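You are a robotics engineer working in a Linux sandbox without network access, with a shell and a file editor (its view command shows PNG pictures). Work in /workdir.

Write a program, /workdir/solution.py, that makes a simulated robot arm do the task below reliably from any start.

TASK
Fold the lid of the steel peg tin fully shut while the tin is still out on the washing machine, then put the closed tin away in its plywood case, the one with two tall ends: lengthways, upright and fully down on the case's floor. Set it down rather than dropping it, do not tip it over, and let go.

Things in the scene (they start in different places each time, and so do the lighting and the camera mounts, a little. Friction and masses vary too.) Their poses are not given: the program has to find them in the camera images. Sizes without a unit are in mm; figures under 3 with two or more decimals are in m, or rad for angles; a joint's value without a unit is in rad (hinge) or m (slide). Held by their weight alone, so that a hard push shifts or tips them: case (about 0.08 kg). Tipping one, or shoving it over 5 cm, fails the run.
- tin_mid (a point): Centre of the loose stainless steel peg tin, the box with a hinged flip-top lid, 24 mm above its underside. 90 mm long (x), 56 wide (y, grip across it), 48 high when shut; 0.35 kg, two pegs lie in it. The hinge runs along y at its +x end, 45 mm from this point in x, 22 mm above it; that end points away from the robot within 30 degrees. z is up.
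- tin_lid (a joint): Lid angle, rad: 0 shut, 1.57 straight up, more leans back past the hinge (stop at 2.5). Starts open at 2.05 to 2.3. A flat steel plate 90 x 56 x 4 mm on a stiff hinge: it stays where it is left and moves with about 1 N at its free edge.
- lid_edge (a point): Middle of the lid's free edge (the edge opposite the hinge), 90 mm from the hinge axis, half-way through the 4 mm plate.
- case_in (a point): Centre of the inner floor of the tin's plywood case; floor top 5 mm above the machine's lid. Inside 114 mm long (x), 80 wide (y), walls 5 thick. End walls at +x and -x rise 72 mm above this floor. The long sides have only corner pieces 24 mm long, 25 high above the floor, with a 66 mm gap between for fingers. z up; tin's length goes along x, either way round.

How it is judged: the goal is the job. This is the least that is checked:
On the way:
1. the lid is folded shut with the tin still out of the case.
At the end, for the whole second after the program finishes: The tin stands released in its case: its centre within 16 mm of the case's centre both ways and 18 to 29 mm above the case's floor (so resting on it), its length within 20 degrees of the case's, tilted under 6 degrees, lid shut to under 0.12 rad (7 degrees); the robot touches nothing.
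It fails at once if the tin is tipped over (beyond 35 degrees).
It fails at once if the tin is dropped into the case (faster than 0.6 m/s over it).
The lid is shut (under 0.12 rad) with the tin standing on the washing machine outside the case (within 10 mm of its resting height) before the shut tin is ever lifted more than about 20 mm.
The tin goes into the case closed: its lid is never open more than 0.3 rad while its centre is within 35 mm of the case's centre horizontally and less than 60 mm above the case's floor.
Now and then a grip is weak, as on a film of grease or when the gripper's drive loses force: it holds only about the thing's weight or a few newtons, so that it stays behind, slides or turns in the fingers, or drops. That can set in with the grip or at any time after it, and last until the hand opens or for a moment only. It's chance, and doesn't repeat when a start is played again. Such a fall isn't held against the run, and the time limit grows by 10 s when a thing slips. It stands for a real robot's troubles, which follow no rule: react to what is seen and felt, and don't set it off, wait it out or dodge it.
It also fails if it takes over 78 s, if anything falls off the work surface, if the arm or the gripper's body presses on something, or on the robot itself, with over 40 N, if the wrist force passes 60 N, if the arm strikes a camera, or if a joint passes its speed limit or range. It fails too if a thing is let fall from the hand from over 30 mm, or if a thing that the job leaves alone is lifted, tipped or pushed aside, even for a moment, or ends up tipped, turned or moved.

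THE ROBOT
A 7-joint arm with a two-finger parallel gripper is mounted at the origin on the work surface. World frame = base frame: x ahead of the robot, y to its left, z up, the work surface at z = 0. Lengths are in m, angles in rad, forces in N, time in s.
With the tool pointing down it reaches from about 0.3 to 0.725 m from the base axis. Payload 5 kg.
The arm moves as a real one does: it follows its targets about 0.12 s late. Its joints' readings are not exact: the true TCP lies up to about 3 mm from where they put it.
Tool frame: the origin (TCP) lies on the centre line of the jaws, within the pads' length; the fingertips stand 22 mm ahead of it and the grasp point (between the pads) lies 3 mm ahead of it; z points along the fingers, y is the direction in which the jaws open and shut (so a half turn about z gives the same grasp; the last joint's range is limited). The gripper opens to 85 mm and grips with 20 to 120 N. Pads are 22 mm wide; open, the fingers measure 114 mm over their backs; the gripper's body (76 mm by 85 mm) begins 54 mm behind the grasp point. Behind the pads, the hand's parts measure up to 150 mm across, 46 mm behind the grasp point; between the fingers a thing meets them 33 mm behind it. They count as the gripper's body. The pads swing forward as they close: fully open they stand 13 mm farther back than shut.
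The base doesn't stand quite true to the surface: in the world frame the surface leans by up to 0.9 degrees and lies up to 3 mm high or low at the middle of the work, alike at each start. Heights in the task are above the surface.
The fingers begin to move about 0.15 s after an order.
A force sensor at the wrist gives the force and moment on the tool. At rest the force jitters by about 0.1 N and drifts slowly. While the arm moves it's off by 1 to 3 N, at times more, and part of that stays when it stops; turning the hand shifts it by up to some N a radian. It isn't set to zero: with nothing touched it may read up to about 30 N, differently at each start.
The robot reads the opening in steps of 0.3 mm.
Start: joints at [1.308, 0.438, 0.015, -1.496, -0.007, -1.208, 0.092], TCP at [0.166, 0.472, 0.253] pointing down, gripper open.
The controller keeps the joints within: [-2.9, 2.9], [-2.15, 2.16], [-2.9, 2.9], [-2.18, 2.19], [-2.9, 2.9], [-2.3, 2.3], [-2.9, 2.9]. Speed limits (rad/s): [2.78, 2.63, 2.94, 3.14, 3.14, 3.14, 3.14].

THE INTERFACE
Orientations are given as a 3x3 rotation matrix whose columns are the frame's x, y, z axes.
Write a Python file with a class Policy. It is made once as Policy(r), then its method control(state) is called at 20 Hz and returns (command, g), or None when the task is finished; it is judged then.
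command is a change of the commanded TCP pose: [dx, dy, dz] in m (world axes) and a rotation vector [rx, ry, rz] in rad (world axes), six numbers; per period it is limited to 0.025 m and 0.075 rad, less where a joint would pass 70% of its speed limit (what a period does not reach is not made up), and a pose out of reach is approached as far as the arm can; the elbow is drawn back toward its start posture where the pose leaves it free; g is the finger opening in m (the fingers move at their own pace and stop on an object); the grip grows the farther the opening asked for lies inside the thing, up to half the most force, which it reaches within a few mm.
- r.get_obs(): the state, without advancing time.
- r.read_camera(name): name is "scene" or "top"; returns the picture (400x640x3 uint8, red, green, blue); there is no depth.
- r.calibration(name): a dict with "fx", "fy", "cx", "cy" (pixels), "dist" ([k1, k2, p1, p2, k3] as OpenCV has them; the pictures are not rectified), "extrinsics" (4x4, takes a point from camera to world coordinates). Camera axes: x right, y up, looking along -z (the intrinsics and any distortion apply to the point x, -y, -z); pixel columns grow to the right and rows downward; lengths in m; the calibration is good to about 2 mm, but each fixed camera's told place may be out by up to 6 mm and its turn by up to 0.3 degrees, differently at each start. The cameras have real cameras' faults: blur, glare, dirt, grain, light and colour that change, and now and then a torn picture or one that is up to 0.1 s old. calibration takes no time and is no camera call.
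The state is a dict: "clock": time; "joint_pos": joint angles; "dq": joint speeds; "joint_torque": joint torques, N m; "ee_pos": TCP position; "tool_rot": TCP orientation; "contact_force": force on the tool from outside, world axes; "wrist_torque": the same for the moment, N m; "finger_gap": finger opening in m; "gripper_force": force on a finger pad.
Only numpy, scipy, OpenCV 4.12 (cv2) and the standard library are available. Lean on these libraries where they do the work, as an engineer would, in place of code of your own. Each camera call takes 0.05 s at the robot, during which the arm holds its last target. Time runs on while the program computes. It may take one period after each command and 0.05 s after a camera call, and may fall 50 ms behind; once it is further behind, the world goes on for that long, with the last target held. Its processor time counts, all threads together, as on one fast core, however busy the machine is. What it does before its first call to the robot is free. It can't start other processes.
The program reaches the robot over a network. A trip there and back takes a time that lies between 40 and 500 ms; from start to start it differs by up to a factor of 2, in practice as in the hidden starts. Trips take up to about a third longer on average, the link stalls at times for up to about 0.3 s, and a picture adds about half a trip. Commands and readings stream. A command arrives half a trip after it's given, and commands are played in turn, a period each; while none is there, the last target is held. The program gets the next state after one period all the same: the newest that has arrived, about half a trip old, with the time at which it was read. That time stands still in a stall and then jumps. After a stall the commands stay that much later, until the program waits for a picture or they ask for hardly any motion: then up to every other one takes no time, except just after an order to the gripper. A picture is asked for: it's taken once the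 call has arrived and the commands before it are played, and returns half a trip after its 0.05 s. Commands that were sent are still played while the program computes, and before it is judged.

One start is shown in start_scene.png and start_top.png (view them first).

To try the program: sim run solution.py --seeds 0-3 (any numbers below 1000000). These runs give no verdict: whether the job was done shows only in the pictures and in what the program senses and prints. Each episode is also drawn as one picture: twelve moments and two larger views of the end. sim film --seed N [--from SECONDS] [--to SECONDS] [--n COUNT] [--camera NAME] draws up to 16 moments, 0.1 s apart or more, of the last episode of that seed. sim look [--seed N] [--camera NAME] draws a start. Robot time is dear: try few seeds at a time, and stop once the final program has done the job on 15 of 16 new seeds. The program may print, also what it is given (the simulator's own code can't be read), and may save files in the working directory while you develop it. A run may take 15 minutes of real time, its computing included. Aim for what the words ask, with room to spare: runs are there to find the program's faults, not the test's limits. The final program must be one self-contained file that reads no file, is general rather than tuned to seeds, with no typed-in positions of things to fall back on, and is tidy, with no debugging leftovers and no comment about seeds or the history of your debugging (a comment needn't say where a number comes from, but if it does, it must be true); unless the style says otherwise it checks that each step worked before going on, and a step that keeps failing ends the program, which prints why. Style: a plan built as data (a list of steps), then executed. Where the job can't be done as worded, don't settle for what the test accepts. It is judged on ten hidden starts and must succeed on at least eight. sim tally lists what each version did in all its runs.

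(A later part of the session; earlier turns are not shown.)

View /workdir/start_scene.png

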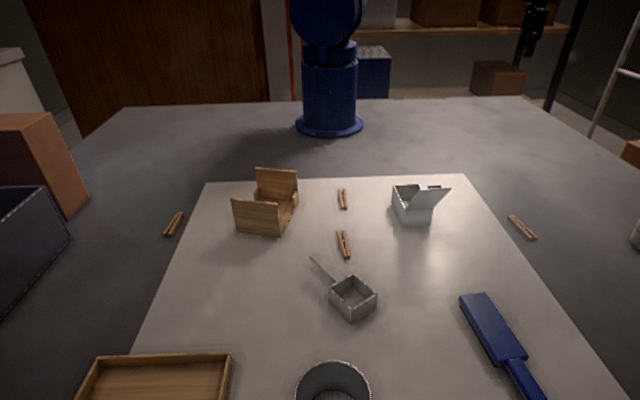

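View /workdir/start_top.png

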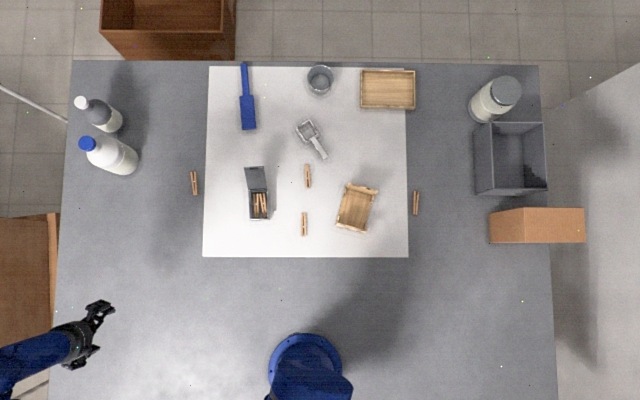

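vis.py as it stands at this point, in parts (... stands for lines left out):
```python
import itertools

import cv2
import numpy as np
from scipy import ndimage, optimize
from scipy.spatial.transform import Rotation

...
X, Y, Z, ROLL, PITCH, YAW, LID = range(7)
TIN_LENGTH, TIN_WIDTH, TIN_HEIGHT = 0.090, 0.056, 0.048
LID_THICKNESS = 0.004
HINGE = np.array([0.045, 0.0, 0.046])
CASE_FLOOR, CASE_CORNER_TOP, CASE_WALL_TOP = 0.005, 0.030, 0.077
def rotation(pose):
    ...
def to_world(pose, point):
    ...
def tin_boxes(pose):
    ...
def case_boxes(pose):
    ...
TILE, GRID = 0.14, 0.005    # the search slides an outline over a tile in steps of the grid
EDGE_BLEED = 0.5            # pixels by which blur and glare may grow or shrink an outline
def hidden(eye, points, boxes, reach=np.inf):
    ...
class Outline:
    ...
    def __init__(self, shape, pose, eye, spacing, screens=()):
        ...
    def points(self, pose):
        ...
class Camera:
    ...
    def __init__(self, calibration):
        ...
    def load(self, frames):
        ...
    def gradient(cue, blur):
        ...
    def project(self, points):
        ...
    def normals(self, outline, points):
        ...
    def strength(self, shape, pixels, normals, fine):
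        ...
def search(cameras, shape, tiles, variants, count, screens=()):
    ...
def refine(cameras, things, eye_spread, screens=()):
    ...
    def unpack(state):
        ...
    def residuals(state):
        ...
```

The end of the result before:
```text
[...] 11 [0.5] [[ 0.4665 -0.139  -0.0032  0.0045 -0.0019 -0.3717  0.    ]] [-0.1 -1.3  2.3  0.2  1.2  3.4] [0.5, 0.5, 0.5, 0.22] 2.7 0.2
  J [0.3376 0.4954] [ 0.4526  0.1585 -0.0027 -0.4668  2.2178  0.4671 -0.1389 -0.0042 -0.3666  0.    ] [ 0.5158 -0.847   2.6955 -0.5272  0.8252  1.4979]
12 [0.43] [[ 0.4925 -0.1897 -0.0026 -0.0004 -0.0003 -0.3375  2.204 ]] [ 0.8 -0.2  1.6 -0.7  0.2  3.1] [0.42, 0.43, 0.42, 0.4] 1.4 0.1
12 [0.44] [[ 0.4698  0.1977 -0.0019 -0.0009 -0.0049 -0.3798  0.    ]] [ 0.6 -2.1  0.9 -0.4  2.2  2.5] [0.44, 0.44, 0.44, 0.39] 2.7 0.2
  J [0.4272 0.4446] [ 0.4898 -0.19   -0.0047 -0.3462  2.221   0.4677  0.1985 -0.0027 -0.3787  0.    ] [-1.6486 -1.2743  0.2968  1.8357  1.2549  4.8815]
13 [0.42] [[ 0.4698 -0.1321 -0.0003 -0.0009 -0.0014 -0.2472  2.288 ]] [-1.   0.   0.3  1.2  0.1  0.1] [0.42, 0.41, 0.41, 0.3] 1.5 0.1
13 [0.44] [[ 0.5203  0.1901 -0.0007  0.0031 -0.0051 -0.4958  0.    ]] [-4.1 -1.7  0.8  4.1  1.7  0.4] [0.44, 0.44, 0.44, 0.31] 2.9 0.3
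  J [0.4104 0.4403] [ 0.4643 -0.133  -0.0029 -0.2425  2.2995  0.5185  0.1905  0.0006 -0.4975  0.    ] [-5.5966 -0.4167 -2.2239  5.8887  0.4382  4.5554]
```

```bash
cd /workdir; cat > ctl.py <<'E'


# ---------------------------------------------------------------- the hand
PERIOD = 0.05
OPEN, PUSHER_GAP, GRIP_GAP = 0.085, 0.016, 0.040
TIP_AHEAD, PAD_HALF_WIDTH = 0.022, 0.011
GRIP_HEIGHT = 0.030         # TCP above the tin's underside
PUSH_RADIUS = 0.072         # where the fingertips bear on the lid, from the hinge
CARRY_HEIGHT = 0.055        # underside of the carried tin: above the case's corner pieces
CLEAR_HEIGHT = 0.170        # TCP height at which the fingertips pass over an upright lid
BESIDE_CASE = 0.115         # from the case's centre to the tin waiting beside it
TOUCH_FORCE = 6.0
DOWN = np.diag([1.0, -1.0, -1.0])
UP = np.array([0.0, 0.0, 1.0])


def heading(yaw):
    return Rotation.from_euler("z", yaw).as_matrix()


def wrap_half_turn(angle):
    return (angle + np.pi / 2) % np.pi - np.pi / 2


def hand_boxes(position, turn):
    """The fingers and body of the hand holding the tin, as boxes that hide things from a camera."""
    centres = np.array([[0, 0.040, -0.005], [0, -0.040, -0.005], [0, 0, -0.130]])
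    half = np.array([[0.015, 0.016, 0.028], [0.015, 0.016, 0.028], [0.040, 0.075, 0.105]])
    return position + centres @ turn.T, np.array([turn] * 3), half


class StepFailed(Exception):
    """A step's check did not pass; the message says why."""


class Arm:
    """Motions as generators that yield one command per period."""

    def __init__(self, state):
        self.state = state
        self.position = np.array(state["ee_pos"], float)
        self.turn = np.array(state["tool_rot"], float)
        self.gap = OPEN
        self.watch = None       # called each period; raises StepFailed to interrupt a motion

    def command(self, position, turn):
        change = np.r_[position - self.position, Rotation.from_matrix(turn @ self.turn.T).as_rotvec()]
        self.position, self.turn = np.array(position), turn
        yield change, self.gap
        if self.watch:
            self.watch()

    def wait(self, seconds):
        """Hold still; returns the states read meanwhile."""
        states = []
        for _ in range(round(seconds / PERIOD)):
            yield from self.command(self.position, self.turn)
            states.append(self.state)
        return states

    def follow(self, points, turn=None, speed=0.25):
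        """Pass through the points with a smooth start and stop, turning to `turn` on the way."""
        points = np.vstack([self.position, points])
        lengths = np.r_[0, np.cumsum(np.linalg.norm(np.diff(points, axis=0), axis=1))]
        start = self.turn
        swing = np.zeros(3) if turn is None else Rotation.from_matrix(turn @ start.T).as_rotvec()
        seconds = max(lengths[-1] / speed, np.linalg.norm(swing) / 0.7, 1.8 * np.sqrt(lengths[-1]), PERIOD)
        count = int(np.ceil(seconds / PERIOD))
        for share in (1 - np.cos(np.pi * np.arange(1, count + 1) / count)) / 2:
            position = np.array([np.interp(share * lengths[-1], lengths, axis) for axis in points.T])
            yield from self.command(position, Rotation.from_rotvec(share * swing).as_matrix() @ start)

    def settle(self):
        """Wait until the arm rests at its target, making up what it fell short."""
        for _ in range(3):
            still, last = 0, self.state["clock"]
            for tick in range(60):
                yield from self.wait(PERIOD)
                miss = self.position - self.state["ee_pos"]
                if self.state["clock"] > last:
                    still = still + 1 if np.abs(self.state["dq"]).max() < 0.02 else 0
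                last = self.state["clock"]
                if still >= 2 and np.linalg.norm(miss) < 0.0015:
                    return
                if still >= 12:
                    break
            target, turn = self.position, self.turn
            self.position, self.turn = np.array(self.state["ee_pos"]), np.array(self.state["tool_rot"])
            yield from self.follow(target, turn, speed=0.08)
        raise StepFailed(f"the arm stays {1000 * np.linalg.norm(miss):.0f} mm from its target")

    def go(self, points, turn=None, speed=0.25):
        yield from self.follow(points, turn, speed)
        yield from self.settle()

    def rise(self, height):
        if self.position[2] < height:
            yield from self.follow(np.r_[self.position[:2], height])

    def force(self):
        """The upward force on the resting tool."""
        states = yield from self.wait(0.2)
        return np.median([state["contact_force"][2] for state in states])

    def touch_down(self, depth):
        """Creep down until something bears the tool; returns the TCP's height there, or None."""
        free = yield from self.force()
        lowest = self.position[2] - depth
        while self.position[2] > lowest:
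            yield from self.command(self.position - 0.010 * PERIOD * UP, self.turn)
            if self.state["contact_force"][2] - free > TOUCH_FORCE:
                height = self.state["ee_pos"][2]
                yield from self.command(np.r_[self.position[:2], height], self.turn)
                return height
        return None

    def set_gap(self, gap):
        """Order an opening and wait until the fingers have moved and stopped."""
        self.gap = gap
        gaps = []
        for _ in range(50):
            yield from self.wait(PERIOD)
            gaps.append(self.state["finger_gap"])
            arrived = abs(gaps[-1] - gap) < 0.002
            blocked = gap < gaps[-1] < gaps[0] - 0.005 and len(gaps) > 8 and np.ptp(gaps[-8:]) < 0.0005
            if arrived or blocked:
                return


# ---------------------------------------------------------------- the job
Step = namedtuple("Step", "name action on_failure")
PLAN = [
    Step("find the tin and its case", "survey", on_failure="survey"),
    Step("fold the lid shut", "fold_lid", on_failure="find_tin"),
    Step("see that the lid is shut", "check_lid", on_failure="fold_lid"),
    Step("grip the tin", "grip", on_failure="recover"),
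    Step("lift the tin", "lift", on_failure="recover"),
    Step("carry it beside the case", "carry", on_failure="recover"),
    Step("see how it sits in the hand", "check_hold", on_failure="recover"),
    Step("bring it between the case's ends", "enter_case", on_failure="recover"),
    Step("set it down", "set_down", on_failure="recover"),
    Step("let go", "release", on_failure="recover"),
    Step("see that it is stowed", "check_stowed", on_failure="fold_lid"),
]
MAX_FAILURES = 4
MIN_MATCH = 0.17
LID_SHUT = 0.10
STANDING = np.array([0.02, 0.02, 0.003, 0.005, 0.005, 0.2, 0.15])    # spread of a pose about its guess


class Policy:
    def __init__(self, r):
        self.robot = r
        self.cameras = {name: Camera(r.calibration(name)) for name in ("top", "scene")}
        self.arm = Arm(r.get_obs())
        self.tin = self.case = None
        self.commands = self.execute()

    def control(self, state):
        self.arm.state = state
        return next(self.commands, None)

    def execute(self):
        for step in PLAN:
            self.log(step.name)
            try:
                yield from getattr(self, step.action)()
            except StepFailed as e:
                self.log(f"FAILED {e}")
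                return

    def log(self, text):
        print(f"{self.arm.state['clock']:5.1f} s  {text}")

    def look(self, names=("top", "scene")):
        for name in names:
            self.cameras[name].load([self.robot.read_camera(name) for _ in range(3)])
        return [self.cameras[name] for name in names]

    def survey(self):
        cameras = self.look()
        tiles = list(itertools.product(np.arange(0.37, 0.73, TILE), np.arange(-0.28, 0.29, TILE)))
        things = []
        for shape, yaws, lid in ((tin_boxes, range(-56, 57, 8), 2.18), (case_boxes, range(-90, 90, 10), 0)):
            variants = [np.array([0, 0, 0, 0, 0, np.radians(yaw), lid]) for yaw in yaws]
            fits = [refine(cameras, [(shape, guess, STANDING)], 0.004)
                    for guess in search(cameras, shape, tiles, variants, 5)]
            pose = max(fits, key=lambda fit: fit[0][0])[1][0]
            pose[Z:YAW] = 0
            things.append((shape, pose, STANDING))
        matches, (self.tin, self.case), shifts = refine(cameras, things, 0.004)
        print(matches, self.tin, self.case)
        for camera, shift in zip(cameras, shifts):
            camera.eye += shift
        yield from self.arm.wait(PERIOD)

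    def pusher(self, angle, standoff=0.0):
        """The TCP that sets the fingertips against the back of the lid at this angle."""
        reach = TIN_LENGTH if angle > np.pi / 2 else PUSH_RADIUS
        x = -reach * np.cos(angle) + LID_THICKNESS / 2 * np.sin(angle) + PAD_HALF_WIDTH + standoff
        z = reach * (np.sin(angle) - 1) + PUSH_RADIUS + LID_THICKNESS / 2 * max(np.cos(angle), 0) + TIP_AHEAD
        return to_world(self.tin, HINGE + [x, 0, z])

    def fold_lid(self):
        arm, angle = self.arm, self.tin[LID]
        start = self.pusher(angle, standoff=0.018)
        arm.gap = PUSHER_GAP
        yield from arm.follow(np.r_[start[:2], CLEAR_HEIGHT + 0.015], heading(self.tin[YAW]) @ DOWN)
        yield from arm.go(start)
        self.log("arc")
        yield from arm.go([self.pusher(a) for a in np.linspace(angle, 0.15, 40)], speed=0.05)
        self.log("press")
        height = yield from arm.touch_down(0.022)
        print(height, self.pusher(0)[2])
        yield from arm.wait(0.2)

    def step_aside(self, pose):
        arm = self.arm
        bearing = np.arctan2(pose[Y], pose[X])
        bearing += np.copysign(0.55, bearing)
        yield from arm.rise(CLEAR_HEIGHT - 0.03)
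        arm.gap = OPEN
        yield from arm.follow(heading(bearing) @ [0.42, 0, 0.22], speed=0.3)

    def check_lid(self):
        yield from self.step_aside(self.tin)
        cameras = self.look()
        variants = [self.tin * [0, 0, 1, 0, 0, 1, 0] + [0, 0, 0, 0, 0, yaw, lid]
                    for yaw in (-0.3, -0.15, 0, 0.15, 0.3) for lid in (0, 0.4, 0.8, 1.2, 1.6, 2.0)]
        fits = [refine(cameras, [(tin_boxes, guess, STANDING)], 0.001)
                for guess in search(cameras, tin_boxes, [self.tin[:2]], variants, 5)]
        for f in fits: print(f)
        self.tin = max(fits, key=lambda fit: fit[0][0])[1][0]
        if self.tin[LID] > 0.2:
            raise StepFailed("lid")

    def grip(self):
        arm = self.arm
        target = to_world(self.tin, GRIP_HEIGHT * UP)
        yield from arm.follow(target + 0.07 * UP, heading(self.tin[YAW]) @ DOWN, speed=0.3)
        yield from arm.go(target, speed=0.1)
        self.empty = yield from arm.force()
        yield from arm.set_gap(GRIP_GAP)
        self.grip_height = arm.position[2]

    def lift(self):
        yield from self.arm.go(self.arm.position + CARRY_HEIGHT * UP, speed=0.1)
        print("weight", self.empty - (yield from self.arm.force()))

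    def carry(self):
        yaw = self.tin[YAW] + wrap_half_turn(self.case[YAW] - self.tin[YAW])
        side = heading(yaw)[:, 1]
        side *= np.sign(side @ (self.tin - self.case)[:3])
        self.yaw = yaw
        yield from self.arm.go(self.case[:3] + BESIDE_CASE * side + (CARRY_HEIGHT + GRIP_HEIGHT) * UP, heading(yaw) @ DOWN, speed=0.15)

    def check_hold(self):
        arm = self.arm
        cameras = self.look(["scene"])
        guess = np.r_[arm.position - GRIP_HEIGHT * UP, 0, 0, self.yaw, 0]
        m, (p,), _ = refine(cameras, [(tin_boxes, guess, [.002, .008, .005, .01, .1, .02, .01])], 0.0005,
                            [hand_boxes(arm.position, arm.turn), case_boxes(self.case)])
        print("hold", m, p - guess)
        yield from arm.wait(PERIOD)

    def enter_case(self):
        yield from self.arm.go(np.r_[self.case[:2], self.arm.position[2]], speed=0.12)

    def set_down(self):
        rest = self.case[Z] + CASE_FLOOR + GRIP_HEIGHT
        yield from self.arm.go(np.r_[self.case[:2], rest + 0.010], speed=0.08)
        height = yield from self.arm.touch_down(0.022)
        print(height, rest)

    def release(self):
        yield from self.arm.set_gap(OPEN)

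    def check_stowed(self):
        yield from self.step_aside(self.case)
        cameras = self.look()
        guess = np.r_[self.case[:3] + CASE_FLOOR * UP, 0, 0, self.yaw, 0]
        m, P, _ = refine(cameras, [(tin_boxes, guess, STANDING)], 0.001, [case_boxes(self.case)])
        print(m, P - guess)
E
cat > dbg.py <<'E'


import pickle as _pk
np.set_printoptions(precision=4, suppress=True, linewidth=200)
_Base = Policy
class _R:
    def __init__(s, r, rec): s.r, s.rec = r, rec
    def __getattr__(s, n): return getattr(s.r, n)
    def read_camera(s, n):
        im = s.r.read_camera(n); s.rec['img'].append((len(s.rec['st']), n, im)); return im
class Policy(_Base):
    def __init__(s, r):
        s.rec = {'img': [], 'st': [], 'log': [], 'cal': {n: r.calibration(n) for n in ('top', 'scene')}}
        s.key = int(abs(s.rec['cal']['top']['extrinsics'][0, 3]) * 1e7)
        print('key', s.key)
        super().__init__(_R(r, s.rec))
    def log(s, t):
        s.rec['log'].append((len(s.rec['st']), t, None if s.tin is None else s.tin.copy(), None if s.case is None else s.case.copy(), {n: c.eye.copy() for n, c in s.cameras.items()})); super().log(t)
    def control(s, st):
        s.rec['st'].append((dict(st), s.arm.position.copy(), s.arm.gap))
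        c = super().control(st)
        if c is None: _pk.dump(s.rec, open('/workdir/runs/%d.pkl' % s.key, 'wb'))
        return c
E
mkdir -p runs; sed -i 's/^import itertools/import itertools\nfrom collections import namedtuple/' vis.py; cat vis.py ctl.py dbg.py > dev.py; sim run dev.py --seeds 2
```

```text
seed 2: ran (35.28 s, 4.54 s of it while the program computed)
  peaks (forces smoothed over 0.04 s; joint_speed as a share of its limit): {'wrist_N': 42.45, 'joint_speed': 0.33}
  printed:
    key 3666799
      0.0 s  find the tin and its case
    [0.4255 0.4793] [ 0.4731  0.1422 -0.0005 -0.0007 -0.     -0.3639  2.2017] [ 0.5121 -0.1503 -0.0018  0.0035  0.0018 -0.4522  0.    ]
      5.1 s  fold the lid shut
     12.0 s  arc
     15.7 s  press
    0.07066150095981484 0.06951486267870192
     17.3 s  see that the lid is shut
    (array([0.4516]), array([[ 0.4664,  0.1428, -0.0015, -0.0012, -0.001 , -0.3756,  0.0494]]), array([[ 0.0001,  0.0003,  0.    ],
           [-0.0002, -0.0003,  0.0001]]))
    (array([0.4482]), array([[ 0.4664,  0.1429, -0.0022, -0.001 , -0.001 , -0.3771,  0.0596]]), array([[ 0.0002,  0.0003,  0.    ],
           [-0.0002, -0.0003,  0.0002]]))
    (array([0.4501]), array([[ 0.4664,  0.1428, -0.0019, -0.0008, -0.001 , -0.3783,  0.0547]]), array([[ 0.0002,  0.0002,  0.    ],
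           [-0.0002, -0.0002,  0.0002]]))
    (array([0.3927]), array([[ 0.4669,  0.1426, -0.0022, -0.0023, -0.0011, -0.3637,  0.1952]]), array([[ 0.0003,  0.0007,  0.0001],
           [-0.0003, -0.0007,  0.0001]]))
    (array([0.3463]), array([[ 0.4658,  0.1424, -0.0011, -0.0012, -0.0007, -0.3507,  0.523 ]]), array([[ 0.0003,  0.0014,  0.0002],
           [-0.0003, -0.0014, -0.0001]]))
     18.8 s  grip the tin
     23.1 s  lift the tin
    weight 3.8198983171919068
     24.2 s  carry it beside the case
     26.0 s  see how it sits in the hand
    hold [0.3783] [-0.0005  0.0016  0.0013 -0.0027 -0.0797 -0.0026  0.    ]
     26.5 s  bring it between the case's ends
     27.8 s  set it down
    0.029886104078634474 0.0331584994936025
     30.9 s  let go
     31.3 s  see that it is stowed
    [0.2905] [[ 0.0015  0.0078  0.0036  0.0003 -0.0005 -0.0049  0.0434]]
seed 2 drawn, picture: /workdir/pics/film_15_2.png
1 run
```

View /workdir/pics/film_15_2.png

```bash
cd /workdir; cat > tr.py <<'E'
import pickle,sys,numpy as np
np.set_printoptions(precision=1,suppress=True,linewidth=200)
r=pickle.load(open(f'runs/{sys.argv[1]}.pkl','rb'));a,b=map(float,sys.argv[2:4]);k=int(sys.argv[4]) if len(sys.argv)>4 else 1
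for i,(s,p,g) in enumerate(r['st']):
    if a<=s['clock']<=b and i%k==0: print('%.2f'%s['clock'],p*1e3,(s['ee_pos']-p)*1e3,'F',s['contact_force'],'T',s['wrist_torque']*100,'g %.0f %.1f %.1f'%(g*1e3,s['finger_gap']*1e3,s['gripper_force']),'dq %.3f'%abs(s['dq']).max())
E
python3 tr.py 3666799 10 15.6 3; python3 tr.py 3666799 15.6 17.8;  python3 tr.py 3666799 21.5 29.5 3; python3 tr.py 3666799 29.5 31.6
```

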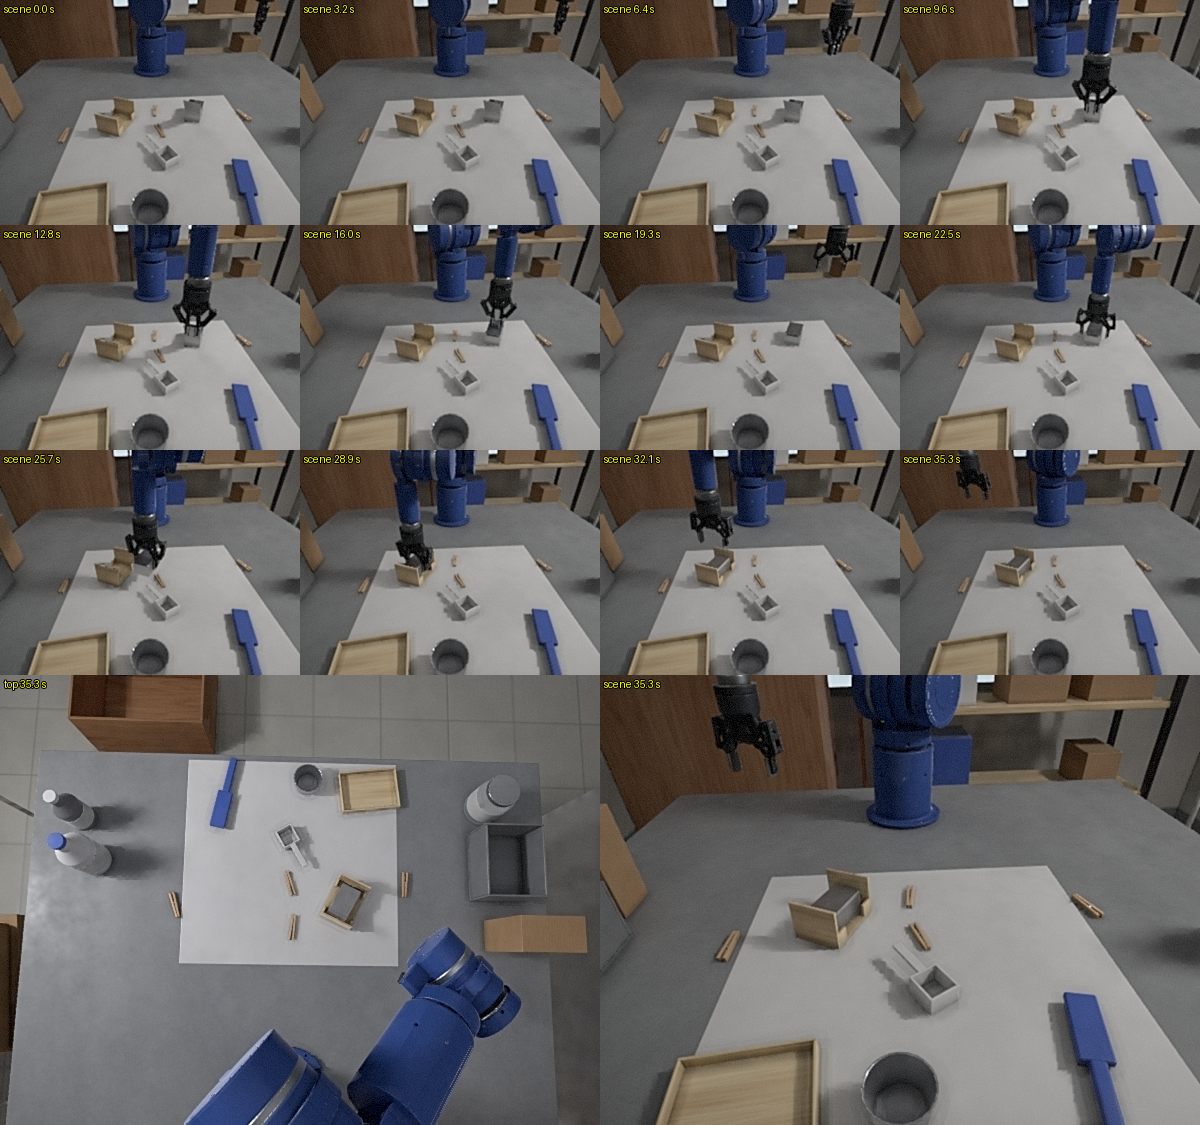

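```text
10.00 [593.4  96.4 122.2] [0.2 0.3 0.5] F [-1.7 -2.9 -9. ] T [14.5 -7.   1.4] g 16 16.0 0.0 dq 0.040
10.15 [593.4  96.4 122.2] [0.2 0.2 0.5] F [-1.6 -3.  -9.1] T [15.2 -8.3 -0.3] g 16 16.0 0.0 dq 0.038
10.30 [593.4  96.4 122.2] [0.2 0.2 0.5] F [-1.6 -3.  -9.1] T [14.3 -8.5  0.1] g 16 16.0 0.0 dq 0.037
10.45 [593.4  96.4 122.2] [0.2 0.2 0.5] F [-1.7 -2.9 -9.1] T [15.2 -7.2  0.6] g 16 16.0 0.0 dq 0.035
10.60 [593.4  96.4 122.2] [0.2 0.2 0.5] F [-1.8 -2.9 -9. ] T [14.  -9.  -0.3] g 16 16.0 0.0 dq 0.032
10.75 [593.4  96.4 122.2] [0.1 0.3 0.5] F [-1.7 -2.8 -9.2] T [13.5 -7.  -0.8] g 16 16.0 0.0 dq 0.030
10.90 [593.4  96.4 122.2] [0.2 0.2 0.6] F [-1.6 -2.9 -9. ] T [13.7 -7.4  0.4] g 16 16.0 0.0 dq 0.029
11.05 [593.4  96.4 122.2] [0.1 0.2 0.5] F [-1.6 -2.8 -8.9] T [14.9 -7.3 -0.8] g 16 16.0 0.0 dq 0.028
11.20 [593.4  96.4 122.2] [-0.  0.  0.] F [-1.6 -2.6 -8.7] T [14.8 -7.5  0.7] g 16 16.0 0.0 dq 0.029
11.35 [593.4  96.4 122.2] [-0.2 -0.1 -0.2] F [-1.7 -2.9 -8.9] T [13.8 -7.4 -1.8] g 16 16.0 0.0 dq 0.025
11.50 [593.4  96.4 122.2] [-0.2 -0.   0. ] F [-1.9 -3.1 -8.9] T [13.6 -7.3 -0.4] g 16 16.0 0.0 dq 0.025
11.65 [593.4  96.4 122.2] [ 0.3  0.1 -0. ] F [-1.8 -3.  -8.8] T [14.2 -6.2  0.8] g 16 16.0 0.0 dq 0.022
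11.80 [593.4  96.4 122.2] [ 0.2  0.1 -0. ] F [-1.9 -2.6 -8.9] T [13.7 -6.9  0.1] g 16 16.0 0.0 dq 0.020
11.95 [593.4  96.4 122.2] [ 0.1  0.1 -0. ] F [-1.6 -2.9 -8.7] T [15.  -6.9 -0.1] g 16 16.0 0.0 dq 0.019
12.10 [593.1  96.6 122.2] [ 0.3 -0.1 -0.1] F [-1.5 -2.8 -9. ] T [11.7 -7.   0.8] g 16 16.0 0.0 dq 0.019
12.25 [591.4  97.2 122.2] [ 1.7 -0.7 -0.1] F [-1.2 -2.9 -9. ] T [14.  -7.3 -0.5] g 16 16.0 0.0 dq 0.023
12.40 [588.3  98.4 122.2] [ 3.7 -1.7 -0.2] F [-1.5 -2.6 -8.7] T [14.5 -6.6  0.1] g 16 16.0 0.0 dq 0.059
12.55 [583.8 100.1 122.2] [ 5.6 -3.8 -0.2] F [-1.4 -3.3 -9.2] T [13.5 -7.5 -0.7] g 16 16.0 0.0 dq 0.090
12.70 [578.  102.3 122.2] [ 7.5 -5.1 -0.1] F [-1.3 -3.7 -8.4] T [12.4 -6.9 -1.2] g 16 16.0 0.0 dq 0.121
12.85 [572.1 104.6 125.5] [ 7.9 -2.6 -3.5] F [-1.5 -1.9 -8.5] T [13.6 -6.8 -0.5] g 16 16.0 0.0 dq 0.144
13.00 [565.1 107.2 129.8] [ 8.2 -0.4 -6. ] F [-1.  -2.8 -9.8] T [ 14.9 -17.2  -1.9] g 16 16.0 0.3 dq 0.119
13.15 [557.  110.3 133.7] [10.1 -3.  -4.9] F [-0.3 -3.  -9.1] T [ 11.8 -18.3  -1.2] g 16 16.0 0.2 dq 0.143
13.30 [547.8 113.8 136.8] [11.5 -4.3 -3.8] F [-0.9 -2.4 -8.2] T [ 10.6 -26.   -3.1] g 16 16.0 0.5 dq 0.170
13.45 [537.7 117.7 138.8] [12.6 -4.4 -2.6] F [-0.9 -3.1 -8.1] T [ 10.5 -23.6  -2.5] g 16 16.0 0.5 dq 0.191
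13.60 [527.  121.7 139.5] [13.3 -4.8 -1. ] F [-1.2 -3.8 -8.2] T [ 12.1 -23.   -2.1] g 16 16.0 0.4 dq 0.211
13.75 [516.1 125.9 138.8] [13.5 -5.   0.6] F [-0.7 -3.4 -8.8] T [ 12.3 -19.5  -1.8] g 16 16.0 0.4 dq 0.223
13.90 [505.5 129.9 136.3] [13.3 -4.9  2.9] F [-0.7 -2.7 -7.8] T [ 13.7 -18.1  -0.4] g 16 16.0 0.3 dq 0.229
14.05 [495.5 133.7 132. ] [12.6 -4.7  5.1] F [-0.8 -2.9 -7.8] T [ 14.9 -18.4  -1.8] g 16 16.0 0.3 dq 0.227
14.20 [486.5 137.1 126.3] [11.3 -4.2  6.9] F [-1.4 -3.2 -8. ] T [ 17.  -14.7  -1.4] g 16 16.0 0.3 dq 0.217
14.35 [478.9 140.  119.5] [ 9.7 -3.6  8.2] F [-1.4 -3.1 -8.4] T [ 17.1 -13.3  -0.1] g 16 16.0 0.3 dq 0.200
14.50 [472.7 142.4 112.3] [ 7.9 -2.9  8.9] F [-1.5 -3.1 -8.4] T [ 17.5 -11.   -1.7] g 16 16.0 0.3 dq 0.179
14.65 [468.  144.2 105. ] [ 6.6 -2.1 10.2] F [-1.9 -2.6 -7.9] T [12.5 -5.6 -0.3] g 16 16.0 0.3 dq 0.170
14.80 [464.5 145.5  98.1] [ 6.  -1.1 12.2] F [-2.2 -3.2 -8. ] T [11.5 -5.7 -1.2] g 16 16.0 0.3 dq 0.159
14.95 [462.2 146.4  92. ] [ 4.4 -0.6 10.4] F [-2.4 -3.1 -8. ] T [21.1 -8.9 -0. ] g 16 16.0 0.3 dq 0.136
15.10 [460.7 147.   87. ] [ 2.2 -0.6  6.8] F [-2.7 -1.7 -8.3] T [22.4 -7.9 -1.5] g 16 16.0 0.2 dq 0.112
15.25 [459.8 147.3  83.3] [ 1.1 -0.5  4.8] F [-2.3 -2.1 -8.7] T [22.2 -5.8 -1.3] g 16 16.0 0.2 dq 0.087
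15.40 [459.3 147.5  81. ] [ 0.6 -0.2  3.2] F [-1.9 -2.5 -8. ] T [20.2 -2.  -1.1] g 16 16.0 0.2 dq 0.060
15.55 [459.2 147.5  80.3] [ 0.2 -0.1  1.3] F [-1.9 -2.3 -8.3] T [21.2 -3.4  1.8] g 16 16.0 0.2 dq 0.035
15.60 [459.2 147.5  80.3] [ 0.1 -0.   0.6] F [-2.2 -2.5 -8.3] T [21.8 -5.7 -1. ] g 16 16.0 0.2 dq 0.024
15.65 [459.2 147.5  80.3] [ 0.1 -0.   0.3] F [-1.7 -2.2 -8.5] T [22.7 -5.2 -0.8] g 16 16.0 0.2 dq 0.015
15.70 [459.2 147.5  80.3] [0.  0.  0.1] F [-1.7 -2.4 -8.3] T [22.3 -5.  -1.4] g 16 16.0 0.2 dq 0.007
15.75 [459.2 147.5  80.3] [-0.  0. -0.] F [-2.  -2.4 -8.4] T [23.  -5.2 -0.5] g 16 16.0 0.2 dq 0.006
15.80 [459.2 147.5  80.3] [-0.  0. -0.] F [-1.8 -2.4 -8.3] T [20.  -6.  -1.3] g 16 16.0 0.2 dq 0.005
15.85 [459.2 147.5  80.3] [ 0. -0.  0.] F [-1.9 -2.6 -8.5] T [20.2 -6.1 -1.3] g 16 16.0 0.1 dq 0.005
15.90 [459.2 147.5  80.3] [-0.  0.  0.] F [-1.6 -2.4 -8.7] T [17.9 -7.5 -0.8] g 16 16.0 0.1 dq 0.004
15.95 [459.2 147.5  79.8] [-0.1 -0.1  0.5] F [-1.6 -2.7 -8.8] T [17.4 -7.5 -0.7] g 16 16.0 0.1 dq 0.006
16.00 [459.2 147.5  79.3] [-0.1 -0.1  1. ] F [-1.8 -2.7 -8.9] T [14.9 -8.4 -0.9] g 16 16.0 0.0 dq 0.005
16.05 [459.2 147.5  78.8] [-0.1 -0.1  1.6] F [-1.7 -2.7 -8.7] T [14.  -7.6 -0.7] g 16 16.0 0.0 dq 0.003
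16.10 [459.2 147.5  78.3] [-0.2 -0.1  2. ] F [-1.6 -2.5 -8.4] T [ 17.7 -13.9   0.4] g 16 16.0 0.1 dq 0.010
16.15 [459.2 147.5  77.8] [0.1 0.  2.2] F [-2.2 -3.1 -8.5] T [13.3 -0.9 -1.3] g 16 16.0 0.2 dq 0.035
16.20 [459.2 147.5  77.3] [0.2 0.1 2.1] F [-2.  -2.9 -8.4] T [14.2  0.6  0.4] g 16 16.0 0.2 dq 0.026
16.25 [459.2 147.5  76.8] [0.2 0.1 2. ] F [-2.1 -2.8 -8.3] T [18.4  0.9  0.4] g 16 16.0 0.2 dq 0.024
16.30 [459.2 147.5  76.3] [0.2 0.2 1.9] F [-1.8 -2.7 -8.2] T [15.5  1.3  1.1] g 16 16.0 0.2 dq 0.023
16.35 [459.2 147.5  75.8] [0.3 0.2 1.8] F [-1.7 -2.8 -8.1] T [14.4  1.1  0. ] g 16 16.0 0.2 dq 0.023
16.40 [459.2 147.5  75.3] [0.3 0.2 1.8] F [-1.7 -2.7 -8.5] T [18.5 -2.4 -0.4] g 16 16.0 0.2 dq 0.025
16.45 [459.2 147.5  74.8] [0.1 0.2 1.7] F [-1.4 -2.5 -8.7] T [ 21.9 -12.9  -0.2] g 16 16.0 0.2 dq 0.027
16.50 [459.2 147.5  74.3] [-0.   0.1  1.7] F [-1.1 -2.8 -8.6] T [ 20.8 -12.2   0.2] g 16 16.0 0.2 dq 0.020
16.55 [459.2 147.5  73.8] [-0.1  0.   1.7] F [-1.3 -2.6 -8.5] T [ 23.  -11.6   0.5] g 16 16.0 0.2 dq 0.022
16.60 [459.2 147.5  73.3] [-0.1  0.   1.8] F [-1.9 -2.5 -8.3] T [22.7 -4.6  1.6] g 16 16.0 0.2 dq 0.021
16.65 [459.2 147.5  72.8] [-0.1  0.   1.8] F [-2.  -2.6 -8.3] T [21.  -0.9 -1.3] g 16 16.0 0.2 dq 0.022
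16.70 [459.2 147.5  72.3] [-0.1  0.   1.8] F [-2.2 -2.5 -8.4] T [19.1 -1.8  0.6] g 16 16.0 0.2 dq 0.023
16.75 [459.2 147.5  71.8] [-0.1  0.   1.9] F [-2.3 -2.7 -8.2] T [18.1  0.2  0.6] g 16 16.0 0.2 dq 0.025
16.80 [459.2 147.5  71.3] [-0.1  0.   1.8] F [-2.3 -2.7 -8.5] T [21.1 -0.3  1. ] g 16 16.0 0.2 dq 0.023
16.85 [459.2 147.5  70.8] [-0.   0.   1.8] F [-2.  -2.8 -8.3] T [20.8 -0.8  0.4] g 16 16.0 0.2 dq 0.023
16.90 [459.2 147.5  70.3] [-0.1  0.   1.8] F [-2.3 -2.8 -7.8] T [17.8  1.8 -0.8] g 16 16.0 0.2 dq 0.024
16.95 [459.2 147.5  69.8] [-0.1  0.   1.8] F [-2.  -2.7 -8.4] T [20.7 -0.1  1.4] g 16 16.0 0.2 dq 0.025
17.00 [459.2 147.5  69.3] [-0.1  0.   1.8] F [-2.  -2.8 -8.3] T [22.6  3.1  0.4] g 16 16.0 0.4 dq 0.022
17.05 [459.2 147.5  68.8] [-0.   0.   1.9] F [-4.4 -1.4  6.5] T [58.  38.1  2.6] g 16 16.0 7.8 dq 0.026
17.10 [459.2 147.5  70.7] [ 0.   0.1 -0.2] F [-6.6 -0.4 17.8] T [75.8 78.6  2.1] g 16 16.0 13.4 dq 0.009
17.15 [459.2 147.5  70.7] [ 0.   0.1 -0.4] F [-9.  -0.1 25.6] T [ 83.  119.8   2.3] g 16 16.0 17.3 dq 0.008
17.20 [459.2 147.5  70.7] [-0.   0.1 -0.5] F [-8.9  0.2 28.5] T [ 95.2 122.5   2.8] g 16 16.0 18.8 dq 0.005
17.25 [459.2 147.5  70.7] [-0.   0.1 -0.5] F [-8.2  0.4 27. ] T [ 95.6 108.3   4.1] g 16 16.0 18.0 dq 0.004
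17.30 [459.2 147.5  70.7] [-0.   0.1 -0.4] F [-7.8  0.3 26.3] T [95.2 96.4  2.3] g 16 16.0 17.6 dq 0.004
17.35 [459.2 147.5  72.4] [ 0.   0.  -2.1] F [-7.1  0.4 25.7] T [96.3 87.7  2.5] g 16 16.0 17.3 dq 0.002
17.40 [459.2 147.5  77.3] [-0.  0. -7.] F [-6.9  0.4 25.1] T [95.5 79.4  2.1] g 16 16.0 17.1 dq 0.025
17.45 [459.2 147.5  85. ] [ -0.    0.  -14.7] F [-6.4  0.5 24.6] T [99.4 72.7  4.2] g 16 16.0 16.9 dq 0.004
17.50 [459.2 147.5  94.6] [ -0.1  -0.  -24.4] F [-6.   0.8 24. ] T [106.9  66.9   3. ] g 16 16.0 16.6 dq 0.004
17.55 [459.2 147.5 105.3] [ -0.3  -0.1 -34.6] F [3.8 0.7 4.6] T [  90.  -109.5   -2.8] g 16 16.0 7.0 dq 0.096
17.60 [459.2 147.5 116. ] [ -3.3  -1.3 -43.2] F [-0.6 -2.9 -9. ] T [12.8 -9.   0.5] g 16 16.0 0.0 dq 0.365
17.65 [459.2 147.5 125.7] [ -6.1  -2.4 -47.7] F [-2.4 -3.7 -9.7] T [12.2 -3.5 -1.4] g 16 16.0 0.0 dq 0.425
17.70 [459.2 147.5 133.4] [ -6.8  -2.6 -47.1] F [ -2.   -3.6 -10.8] T [14.2 -6.3 -1.1] g 16 16.0 0.0 dq 0.470
17.75 [459.2 147.5 138.3] [ -6.   -2.1 -41.5] F [ -2.8  -3.9 -11.5] T [14.7 -7.2  0.5] g 16 16.0 0.0 dq 0.486
17.80 [459.2 147.5 140. ] [ -4.6  -1.3 -31.9] F [-1.8 -3.6 -8.5] T [13.8 -8.4  0.6] g 16 16.0 0.0 dq 0.453
21.53 [466.4 142.8  48.3] [ 5.2  0.8 33.4] F [-1.4 -2.9 -8.7] T [ 13.7 -10.7  -1.3] g 85 84.9 0.0 dq 0.324
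21.68 [466.4 142.8  31.9] [ 2.3  0.5 24.4] F [-3.2 -2.9 -8. ] T [13.9 -6.8 -0.3] g 85 84.9 0.0 dq 0.330
21.83 [466.4 142.8  28.5] [1.  0.7 7.8] F [-0.9 -4.  -9.6] T [15. -6. -1.] g 85 84.9 0.0 dq 0.198
21.98 [466.4 142.8  28.5] [-0.4  0.4 -0.2] F [-1.6 -3.2 -9.4] T [14.1 -7.5  0.8] g 85 84.9 0.0 dq 0.034
22.13 [466.4 142.8  28.5] [-0.   0.8 -0.4] F [-1.8 -2.9 -8.6] T [13.6 -7.6 -0.9] g 85 84.9 0.0 dq 0.021
22.28 [466.4 142.8  28.5] [-0.1  1.1 -0.4] F [-1.8 -2.8 -8.7] T [13.9 -8.4 -1.3] g 85 84.9 0.0 dq 0.006
22.43 [466.4 142.8  28.5] [-0.3  1.1 -0.5] F [-1.7 -2.9 -8.8] T [14.4 -8.1  0.6] g 40 84.9 0.0 dq 0.011
22.58 [466.4 142.8  28.5] [-0.8  0.4 -0.7] F [-1.5 -3.1 -8.8] T [14.3 -7.6  0.3] g 40 76.1 0.0 dq 0.008
22.73 [466.4 142.8  28.5] [-0.6  0.2 -0.6] F [-17.   -3.4  48.8] T [ 88.9 205.3 -12.5] g 40 55.5 51.5 dq 0.044
22.88 [466.4 142.8  28.5] [-0.5  0.2 -0.5] F [-1.9 -4.4 33.1] T [ 53.5 -19.8   1.4] g 40 55.5 62.7 dq 0.002
23.03 [466.4 142.8  28.5] [-0.4  0.2 -0.5] F [-1.9 -4.3 33.2] T [ 53.6 -18.4   0.7] g 40 55.5 62.7 dq 0.002
23.18 [466.4 142.8  32.8] [-0.4  0.2 -4.9] F [-1.9 -4.2 33.3] T [ 54.  -18.    0.3] g 40 55.5 62.7 dq 0.001
23.33 [466.4 142.8  52. ] [ -0.2   0.4 -23.4] F [ -0.7  -2.8 -12.5] T [ 13.6 -18.3  -1.3] g 40 55.5 63.9 dq 0.052
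23.48 [466.4 142.8  74. ] [ -4.8  -0.9 -33.1] F [ -2.4  -2.6 -14.1] T [10.7  0.7  1. ] g 40 55.5 63.9 dq 0.343
23.63 [466.4 142.8  83.5] [ -2.3   1.  -17.7] F [ -1.3  -2.9 -11.7] T [ 16.2 -13.7  -0.5] g 40 55.5 63.9 dq 0.298
23.78 [466.4 142.8  83.5] [ 0.3  1.5 -1.3] F [ -1.2  -2.5 -10.7] T [ 15.6 -11.7  -0.4] g 40 55.5 63.9 dq 0.096
23.93 [466.4 142.8  83.5] [ 0.  -0.1  0.5] F [ -2.   -3.2 -12.8] T [ 11.9 -11.3  -0.6] g 40 55.5 63.9 dq 0.021
24.08 [466.4 142.8  83.5] [-0.6  0.5  0.5] F [ -1.7  -2.6 -12.6] T [15.4 -8.  -0.2] g 40 55.5 63.9 dq 0.027
24.23 [466.4 142.8  83.5] [0.4 0.7 1. ] F [ -1.4  -2.8 -12.5] T [14.7 -9.7 -0.5] g 40 55.5 63.9 dq 0.008
24.38 [468.9 137.9  83.4] [-1.9  5.5  1.1] F [ -1.7  -2.8 -12.6] T [ 14.1 -10.    0.3] g 40 55.5 63.9 dq 0.004
24.53 [476.1 123.5  83.4] [-9.2 19.5  1. ] F [ -2.2  -2.3 -12.4] T [20.2 -6.9 -0.3] g 40 55.5 63.9 dq 0.027
24.68 [487.4 101.2  83.4] [-15.8  32.9   0.6] F [ -2.1  -2.  -13.5] T [22.5 -6.9 -0.3] g 40 55.5 63.9 dq 0.247
24.83 [501.5  73.4  83.3] [-19.7  38.2   0.6] F [ -2.2  -1.1 -13.1] T [16.6 -7.9 -1.2] g 40 55.5 63.9 dq 0.381
24.98 [517.   42.9  83.3] [-22.1  40.    1. ] F [ -2.   -1.5 -12.8] T [12.6 -8.2 -1.3] g 40 55.5 63.9 dq 0.437
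25.13 [532.1  12.9  83.3] [-22.6  40.    1.2] F [ -1.8  -1.9 -13.2] T [15.3 -9.1 -0.3] g 40 55.5 63.9 dq 0.468
25.28 [545.4 -13.4  83.2] [-20.7  35.7   1. ] F [ -1.8  -2.8 -13.2] T [ 11.9 -12.1  -1.6] g 40 55.5 63.9 dq 0.451
25.43 [555.5 -33.3  83.2] [-16.7  26.5   0.9] F [ -1.8  -3.  -13. ] T [ 10.2 -13.3  -1.2] g 40 55.5 63.9 dq 0.385
25.58 [561.3 -44.6  83.2] [-11.   14.2   0.6] F [ -1.5  -3.4 -12.2] T [  6.8 -12.7  -0.4] g 40 55.5 63.9 dq 0.287
25.73 [562.4 -46.8  83.2] [-4.1  2.9  0. ] F [ -2.   -3.2 -12. ] T [  7.2 -13.1  -0.7] g 40 55.5 63.9 dq 0.152
25.88 [562.4 -46.8  83.2] [-0.6 -0.6 -0.3] F [ -1.3  -3.  -12.9] T [  8.7 -13.7   2. ] g 40 55.5 63.9 dq 0.027
26.52 [562.4 -46.8  83.2] [-0.1  0.1 -0.6] F [ -1.8  -2.9 -12.7] T [ 11.3 -11.6  -0.7] g 40 55.5 63.9 dq 0.003
26.68 [559.6 -52.5  83.2] [ 2.6  5.5 -0.6] F [ -1.8  -2.7 -12.8] T [ 14.9 -10.5  -0.5] g 40 55.5 63.9 dq 0.005
26.82 [552.  -68.2  83.2] [ 9.1 17.7 -0.9] F [ -1.1  -2.2 -12. ] T [ 20.2 -18.6   0.8] g 40 55.5 63.9 dq 0.159
26.98 [541.2 -90.5  83.2] [11.1 27.1 -2.2] F [ -2.4  -2.9 -13.8] T [ 17.2 -14.3  -1.3] g 40 55.5 63.9 dq 0.235
27.12 [ 529.5 -114.5   83.2] [13.9 30.3 -0.6] F [ -1.5  -1.7 -13.6] T [ 13.9 -13.3  -0.3] g 40 55.5 63.9 dq 0.306
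27.27 [ 519.5 -135.1   83.2] [13.2 28.  -0. ] F [ -1.4  -1.8 -13.9] T [ 12.9 -13.   -1.5] g 40 55.5 63.9 dq 0.313
27.43 [ 513.4 -147.7   83.2] [ 8.5 17.8 -0.1] F [ -3.4  -2.5 -13. ] T [10.8 -9.8  0.5] g 40 55.5 63.9 dq 0.251
27.57 [ 512.1 -150.3   83.2] [2.1 4.  0.1] F [ -2.1  -4.2 -13.3] T [ 4.5 -7.3 -0.1] g 40 55.5 63.9 dq 0.128
27.73 [ 512.1 -150.3   83.2] [-0.1 -0.3 -0. ] F [ -1.9  -2.8 -12.5] T [ 9.6 -8.9 -0.1] g 40 55.5 63.9 dq 0.019
27.88 [ 512.1 -150.3   79.3] [ 0.1 -0.2  3.8] F [ -1.8  -2.7 -12.6] T [ 12.2 -11.1   0.9] g 40 55.5 63.9 dq 0.003
28.02 [ 512.1 -150.3   63.2] [ 1.4 -0.5 19.4] F [ -2.   -2.7 -12.5] T [14.2 -7.9  0.3] g 40 55.5 63.9 dq 0.128
28.18 [ 512.1 -150.3   47. ] [ 3.5 -0.8 25.9] F [ -1.4  -3.1 -12.2] T [ 12.7 -13.    1.2] g 40 55.5 63.9 dq 0.243
28.32 [ 512.1 -150.3   43.2] [-0.3  0.1  7.5] F [ -2.4  -3.9 -12.5] T [12.3 -9.2 -1. ] g 40 55.5 63.9 dq 0.225
28.48 [ 512.1 -150.3   43.2] [-2.2  0.6 -2.5] F [ -1.5  -2.6 -13.5] T [12.9 -9.8  0.6] g 40 55.5 63.9 dq 0.028
28.62 [ 512.1 -150.3   43.2] [-1.6  0.5 -2.4] F [ -1.6  -2.7 -12.9] T [ 12.7 -10.6  -0. ] g 40 55.5 63.9 dq 0.024
28.77 [ 512.1 -150.3   43.2] [-1.6  0.5 -2.4] F [ -1.8  -2.8 -12.7] T [ 13.3 -10.9  -1.7] g 40 55.5 63.9 dq 0.002
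28.93 [ 512.1 -150.3   43.2] [-1.4  0.5 -2.1] F [ -1.9  -2.4 -12.9] T [13.7 -9.4  1.6] g 40 55.5 63.9 dq 0.017
29.07 [ 512.1 -150.3   43.2] [-0.6 -0.1 -0.6] F [ -1.6  -3.  -12.7] T [ 14.3 -11.5   0.8] g 40 55.5 63.9 dq 0.015
29.23 [ 512.1 -150.3   43.2] [-0.4 -0.3 -0. ] F [ -1.9  -3.2 -12.6] T [ 15.2 -10.8  -1. ] g 40 55.5 63.9 dq 0.002
29.38 [ 512.1 -150.3   42.2] [-0.4 -0.3  1. ] F [ -1.9  -2.7 -12.5] T [ 14.4 -10.   -1.2] g 40 55.5 63.9 dq 0.003
29.52 [ 512.1 -150.3   40.7] [-0.  -0.4  2.5] F [ -1.6  -2.6 -12.7] T [ 13.2 -12.2   1.1] g 40 55.5 63.9 dq 0.046
29.57 [ 512.1 -150.3   40.2] [ 0.6 -0.5  3. ] F [ -1.7  -2.9 -12.8] T [ 11.1 -10.6   0.1] g 40 55.5 63.9 dq 0.022
29.62 [ 512.1 -150.3   39.7] [ 0.9 -0.6  3.5] F [ -1.9  -3.1 -12.8] T [ 12.9 -10.5   0.8] g 40 55.5 63.9 dq 0.016
29.68 [ 512.1 -150.3   39.2] [ 1.2 -0.6  4. ] F [ -2.2  -2.7 -12.6] T [13.5 -9.4 -0.1] g 40 55.5 63.9 dq 0.020
29.73 [ 512.1 -150.3   38.7] [ 1.4 -0.7  4.5] F [ -2.1  -2.4 -12.4] T [ 13.2 -11.2  -0.7] g 40 55.5 63.9 dq 0.021
29.77 [ 512.1 -150.3   38.2] [ 1.8 -0.8  5. ] F [ -2.2  -2.6 -12.9] T [13.2 -9.6  0.2] g 40 55.5 63.9 dq 0.020
29.82 [ 512.1 -150.3   37.7] [ 2.2 -0.9  5.5] F [ -2.   -2.6 -13.1] T [ 13.4 -11.1  -0.8] g 40 55.5 63.9 dq 0.021
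29.88 [ 512.1 -150.3   37.2] [ 2.3 -1.   5.7] F [ -2.1  -3.2 -12.4] T [ 11.6 -10.6   0.7] g 40 55.5 63.9 dq 0.020
29.93 [ 512.1 -150.3   36.7] [ 2.3 -1.   5.5] F [ -2.1  -3.4 -12.8] T [12.9 -9.2 -0.9] g 40 55.5 63.9 dq 0.033
29.98 [ 512.1 -150.3   36.2] [ 1.9 -0.9  4.8] F [ -2.3  -3.4 -12.4] T [ 13.9 -11.5   0.8] g 40 55.5 63.9 dq 0.046
30.02 [ 512.1 -150.3   35.7] [ 1.2 -0.7  4. ] F [ -2.1  -3.3 -13. ] T [13.6 -9.   0.5] g 40 55.5 63.9 dq 0.047
30.07 [ 512.1 -150.3   35.2] [ 0.4 -0.6  3.1] F [ -1.8  -3.2 -13.3] T [14.8 -7.4 -0.8] g 40 55.5 63.9 dq 0.042
30.12 [ 512.1 -150.3   34.7] [-0.  -0.5  2.5] F [ -1.9  -3.  -12.9] T [14.  -9.8  0.2] g 40 55.5 63.9 dq 0.035
30.18 [ 512.1 -150.3   34.2] [-0.2 -0.4  2.2] F [ -2.   -2.4 -12.8] T [12.3 -9.9  0.3] g 40 55.5 63.9 dq 0.027
30.23 [ 512.1 -150.3   33.7] [-0.2 -0.5  2. ] F [ -2.   -2.2 -12.6] T [13.3 -8.4  0.1] g 40 55.5 63.9 dq 0.021
30.27 [ 512.1 -150.3   33.2] [-0.2 -0.5  2. ] F [ -2.   -2.9 -12.5] T [13.1 -9.6 -0.2] g 40 55.5 63.9 dq 0.022
30.32 [ 512.1 -150.3   32.7] [-0.1 -0.5  2.1] F [ -1.5  -2.8 -12.5] T [ 12.3 -12.   -1.5] g 40 55.5 63.9 dq 0.021
30.38 [ 512.1 -150.3   32.2] [-0.1 -0.5  2.1] F [ -1.8  -2.9 -12.7] T [ 12.  -10.8  -1.1] g 40 55.5 63.9 dq 0.019
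30.43 [ 512.1 -150.3   31.7] [-0.1 -0.5  2.1] F [ -1.8  -2.7 -12.5] T [ 14.  -10.7  -1.3] g 40 55.5 63.9 dq 0.021
30.48 [ 512.1 -150.3   31.2] [-0.1 -0.5  2.1] F [ -2.1  -3.  -12.5] T [12.2 -9.5  0.4] g 40 55.5 63.9 dq 0.019
30.52 [ 512.1 -150.3   30.7] [-0.1 -0.5  2.1] F [ -2.2  -2.6 -12.9] T [ 13.2 -12.   -0.4] g 40 55.5 63.9 dq 0.020
30.57 [ 512.1 -150.3   30.2] [-0.2 -0.4  2. ] F [ -1.7  -3.  -12.7] T [ 13.8 -11.4  -0.8] g 40 55.5 63.9 dq 0.021
30.62 [ 512.1 -150.3   29.7] [-0.2 -0.5  2. ] F [ -2.   -2.7 -12.6] T [ 13.1 -10.3  -0.1] g 40 55.5 63.9 dq 0.020
30.68 [ 512.1 -150.3   29.2] [-0.2 -0.5  2. ] F [ -2.1  -2.6 -12.5] T [ 12.8 -10.3   0.3] g 40 55.5 63.9 dq 0.020
30.73 [ 512.1 -150.3   28.7] [-0.2 -0.5  2. ] F [ -1.9  -2.7 -12.5] T [ 12.9 -10.9  -0. ] g 40 55.5 63.9 dq 0.022
30.77 [ 512.1 -150.3   28.2] [-0.2 -0.5  2. ] F [-1.6 -3.  -8.9] T [17.3 -7.4  0.6] g 40 55.5 64.2 dq 0.023
30.82 [ 512.1 -150.3   27.7] [-0.2 -0.5  2.2] F [-5.4  1.9 27.2] T [152.8  68.3   2.4] g 40 55.5 67.8 dq 0.004
30.88 [ 512.1 -150.3   29.9] [-0.1 -0.5 -0. ] F [-5.8  3.2 33.1] T [181.5  77.    4.5] g 40 55.5 68.5 dq 0.002
30.93 [ 512.1 -150.3   29.9] [-0.1 -0.5  0. ] F [-5.9  3.  32.9] T [178.7  76.7   3.5] g 85 55.5 68.5 dq 0.002
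30.98 [ 512.1 -150.3   29.9] [-0.1 -0.5  0. ] F [-5.8  3.2 32.9] T [180.1  77.6   2.9] g 85 55.5 68.5 dq 0.002
31.02 [ 512.1 -150.3   29.9] [-0.2 -0.6  0. ] F [-5.9  2.9 32.9] T [178.6  75.5   4.2] g 85 55.5 68.5 dq 0.002
31.07 [ 512.1 -150.3   29.9] [-0.1 -0.5  0. ] F [-5.8  3.  32.9] T [177.8  77.4   3.5] g 85 55.5 68.5 dq 0.002
31.12 [ 512.1 -150.3   29.9] [-0.4 -0.4 -0.3] F [ -3.4  -2.8 -11.4] T [17.4  0.6 -2.6] g 85 57.8 0.0 dq 0.009
31.18 [ 512.1 -150.3   29.9] [-0.2 -0.3 -0.2] F [-2.9 -2.6 -9.9] T [15.  -3.6 -0.5] g 85 64.9 0.0 dq 0.009
31.23 [ 512.1 -150.3   29.9] [-0.1  0.  -0.3] F [-2.  -2.9 -9.5] T [15.7 -5.1 -0.9] g 85 71.8 0.0 dq 0.009
31.27 [ 512.1 -150.3   29.9] [-0.   0.2 -0.3] F [-1.8 -2.8 -9.2] T [15.  -7.6  0.3] g 85 78.6 0.0 dq 0.005
31.32 [ 512.1 -150.3   29.9] [-0.   0.3 -0.3] F [-1.7 -2.8 -8.9] T [14.4 -7.7 -0.2] g 85 84.4 0.0 dq 0.001
31.38 [ 512.1 -150.3   31.8] [-0.   0.3 -2.2] F [-1.8 -2.7 -8.8] T [12.1 -8.7 -0.3] g 85 84.9 0.0 dq 0.002
31.43 [ 512.1 -150.3   37.3] [-0.   0.3 -7.7] F [-1.8 -2.6 -9. ] T [13.9 -8.9 -0.6] g 85 84.9 0.0 dq 0.001
31.48 [ 512.1 -150.3   46. ] [ -0.    0.2 -16.4] F [-1.9 -2.7 -9. ] T [13.5 -9.1 -1.1] g 85 84.9 0.0 dq 0.002
31.52 [ 512.1 -150.3   57.4] [ -0.    0.3 -27.9] F [-1.7 -2.6 -8.9] T [13.9 -7.6 -0.6] g 85 84.9 0.0 dq 0.002
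31.57 [ 512.1 -150.3   70.7] [ -0.4   0.4 -40.6] F [ -0.7  -3.9 -10.4] T [ 12.3 -17.6  -1.5] g 85 84.9 0.0 dq 0.158
```

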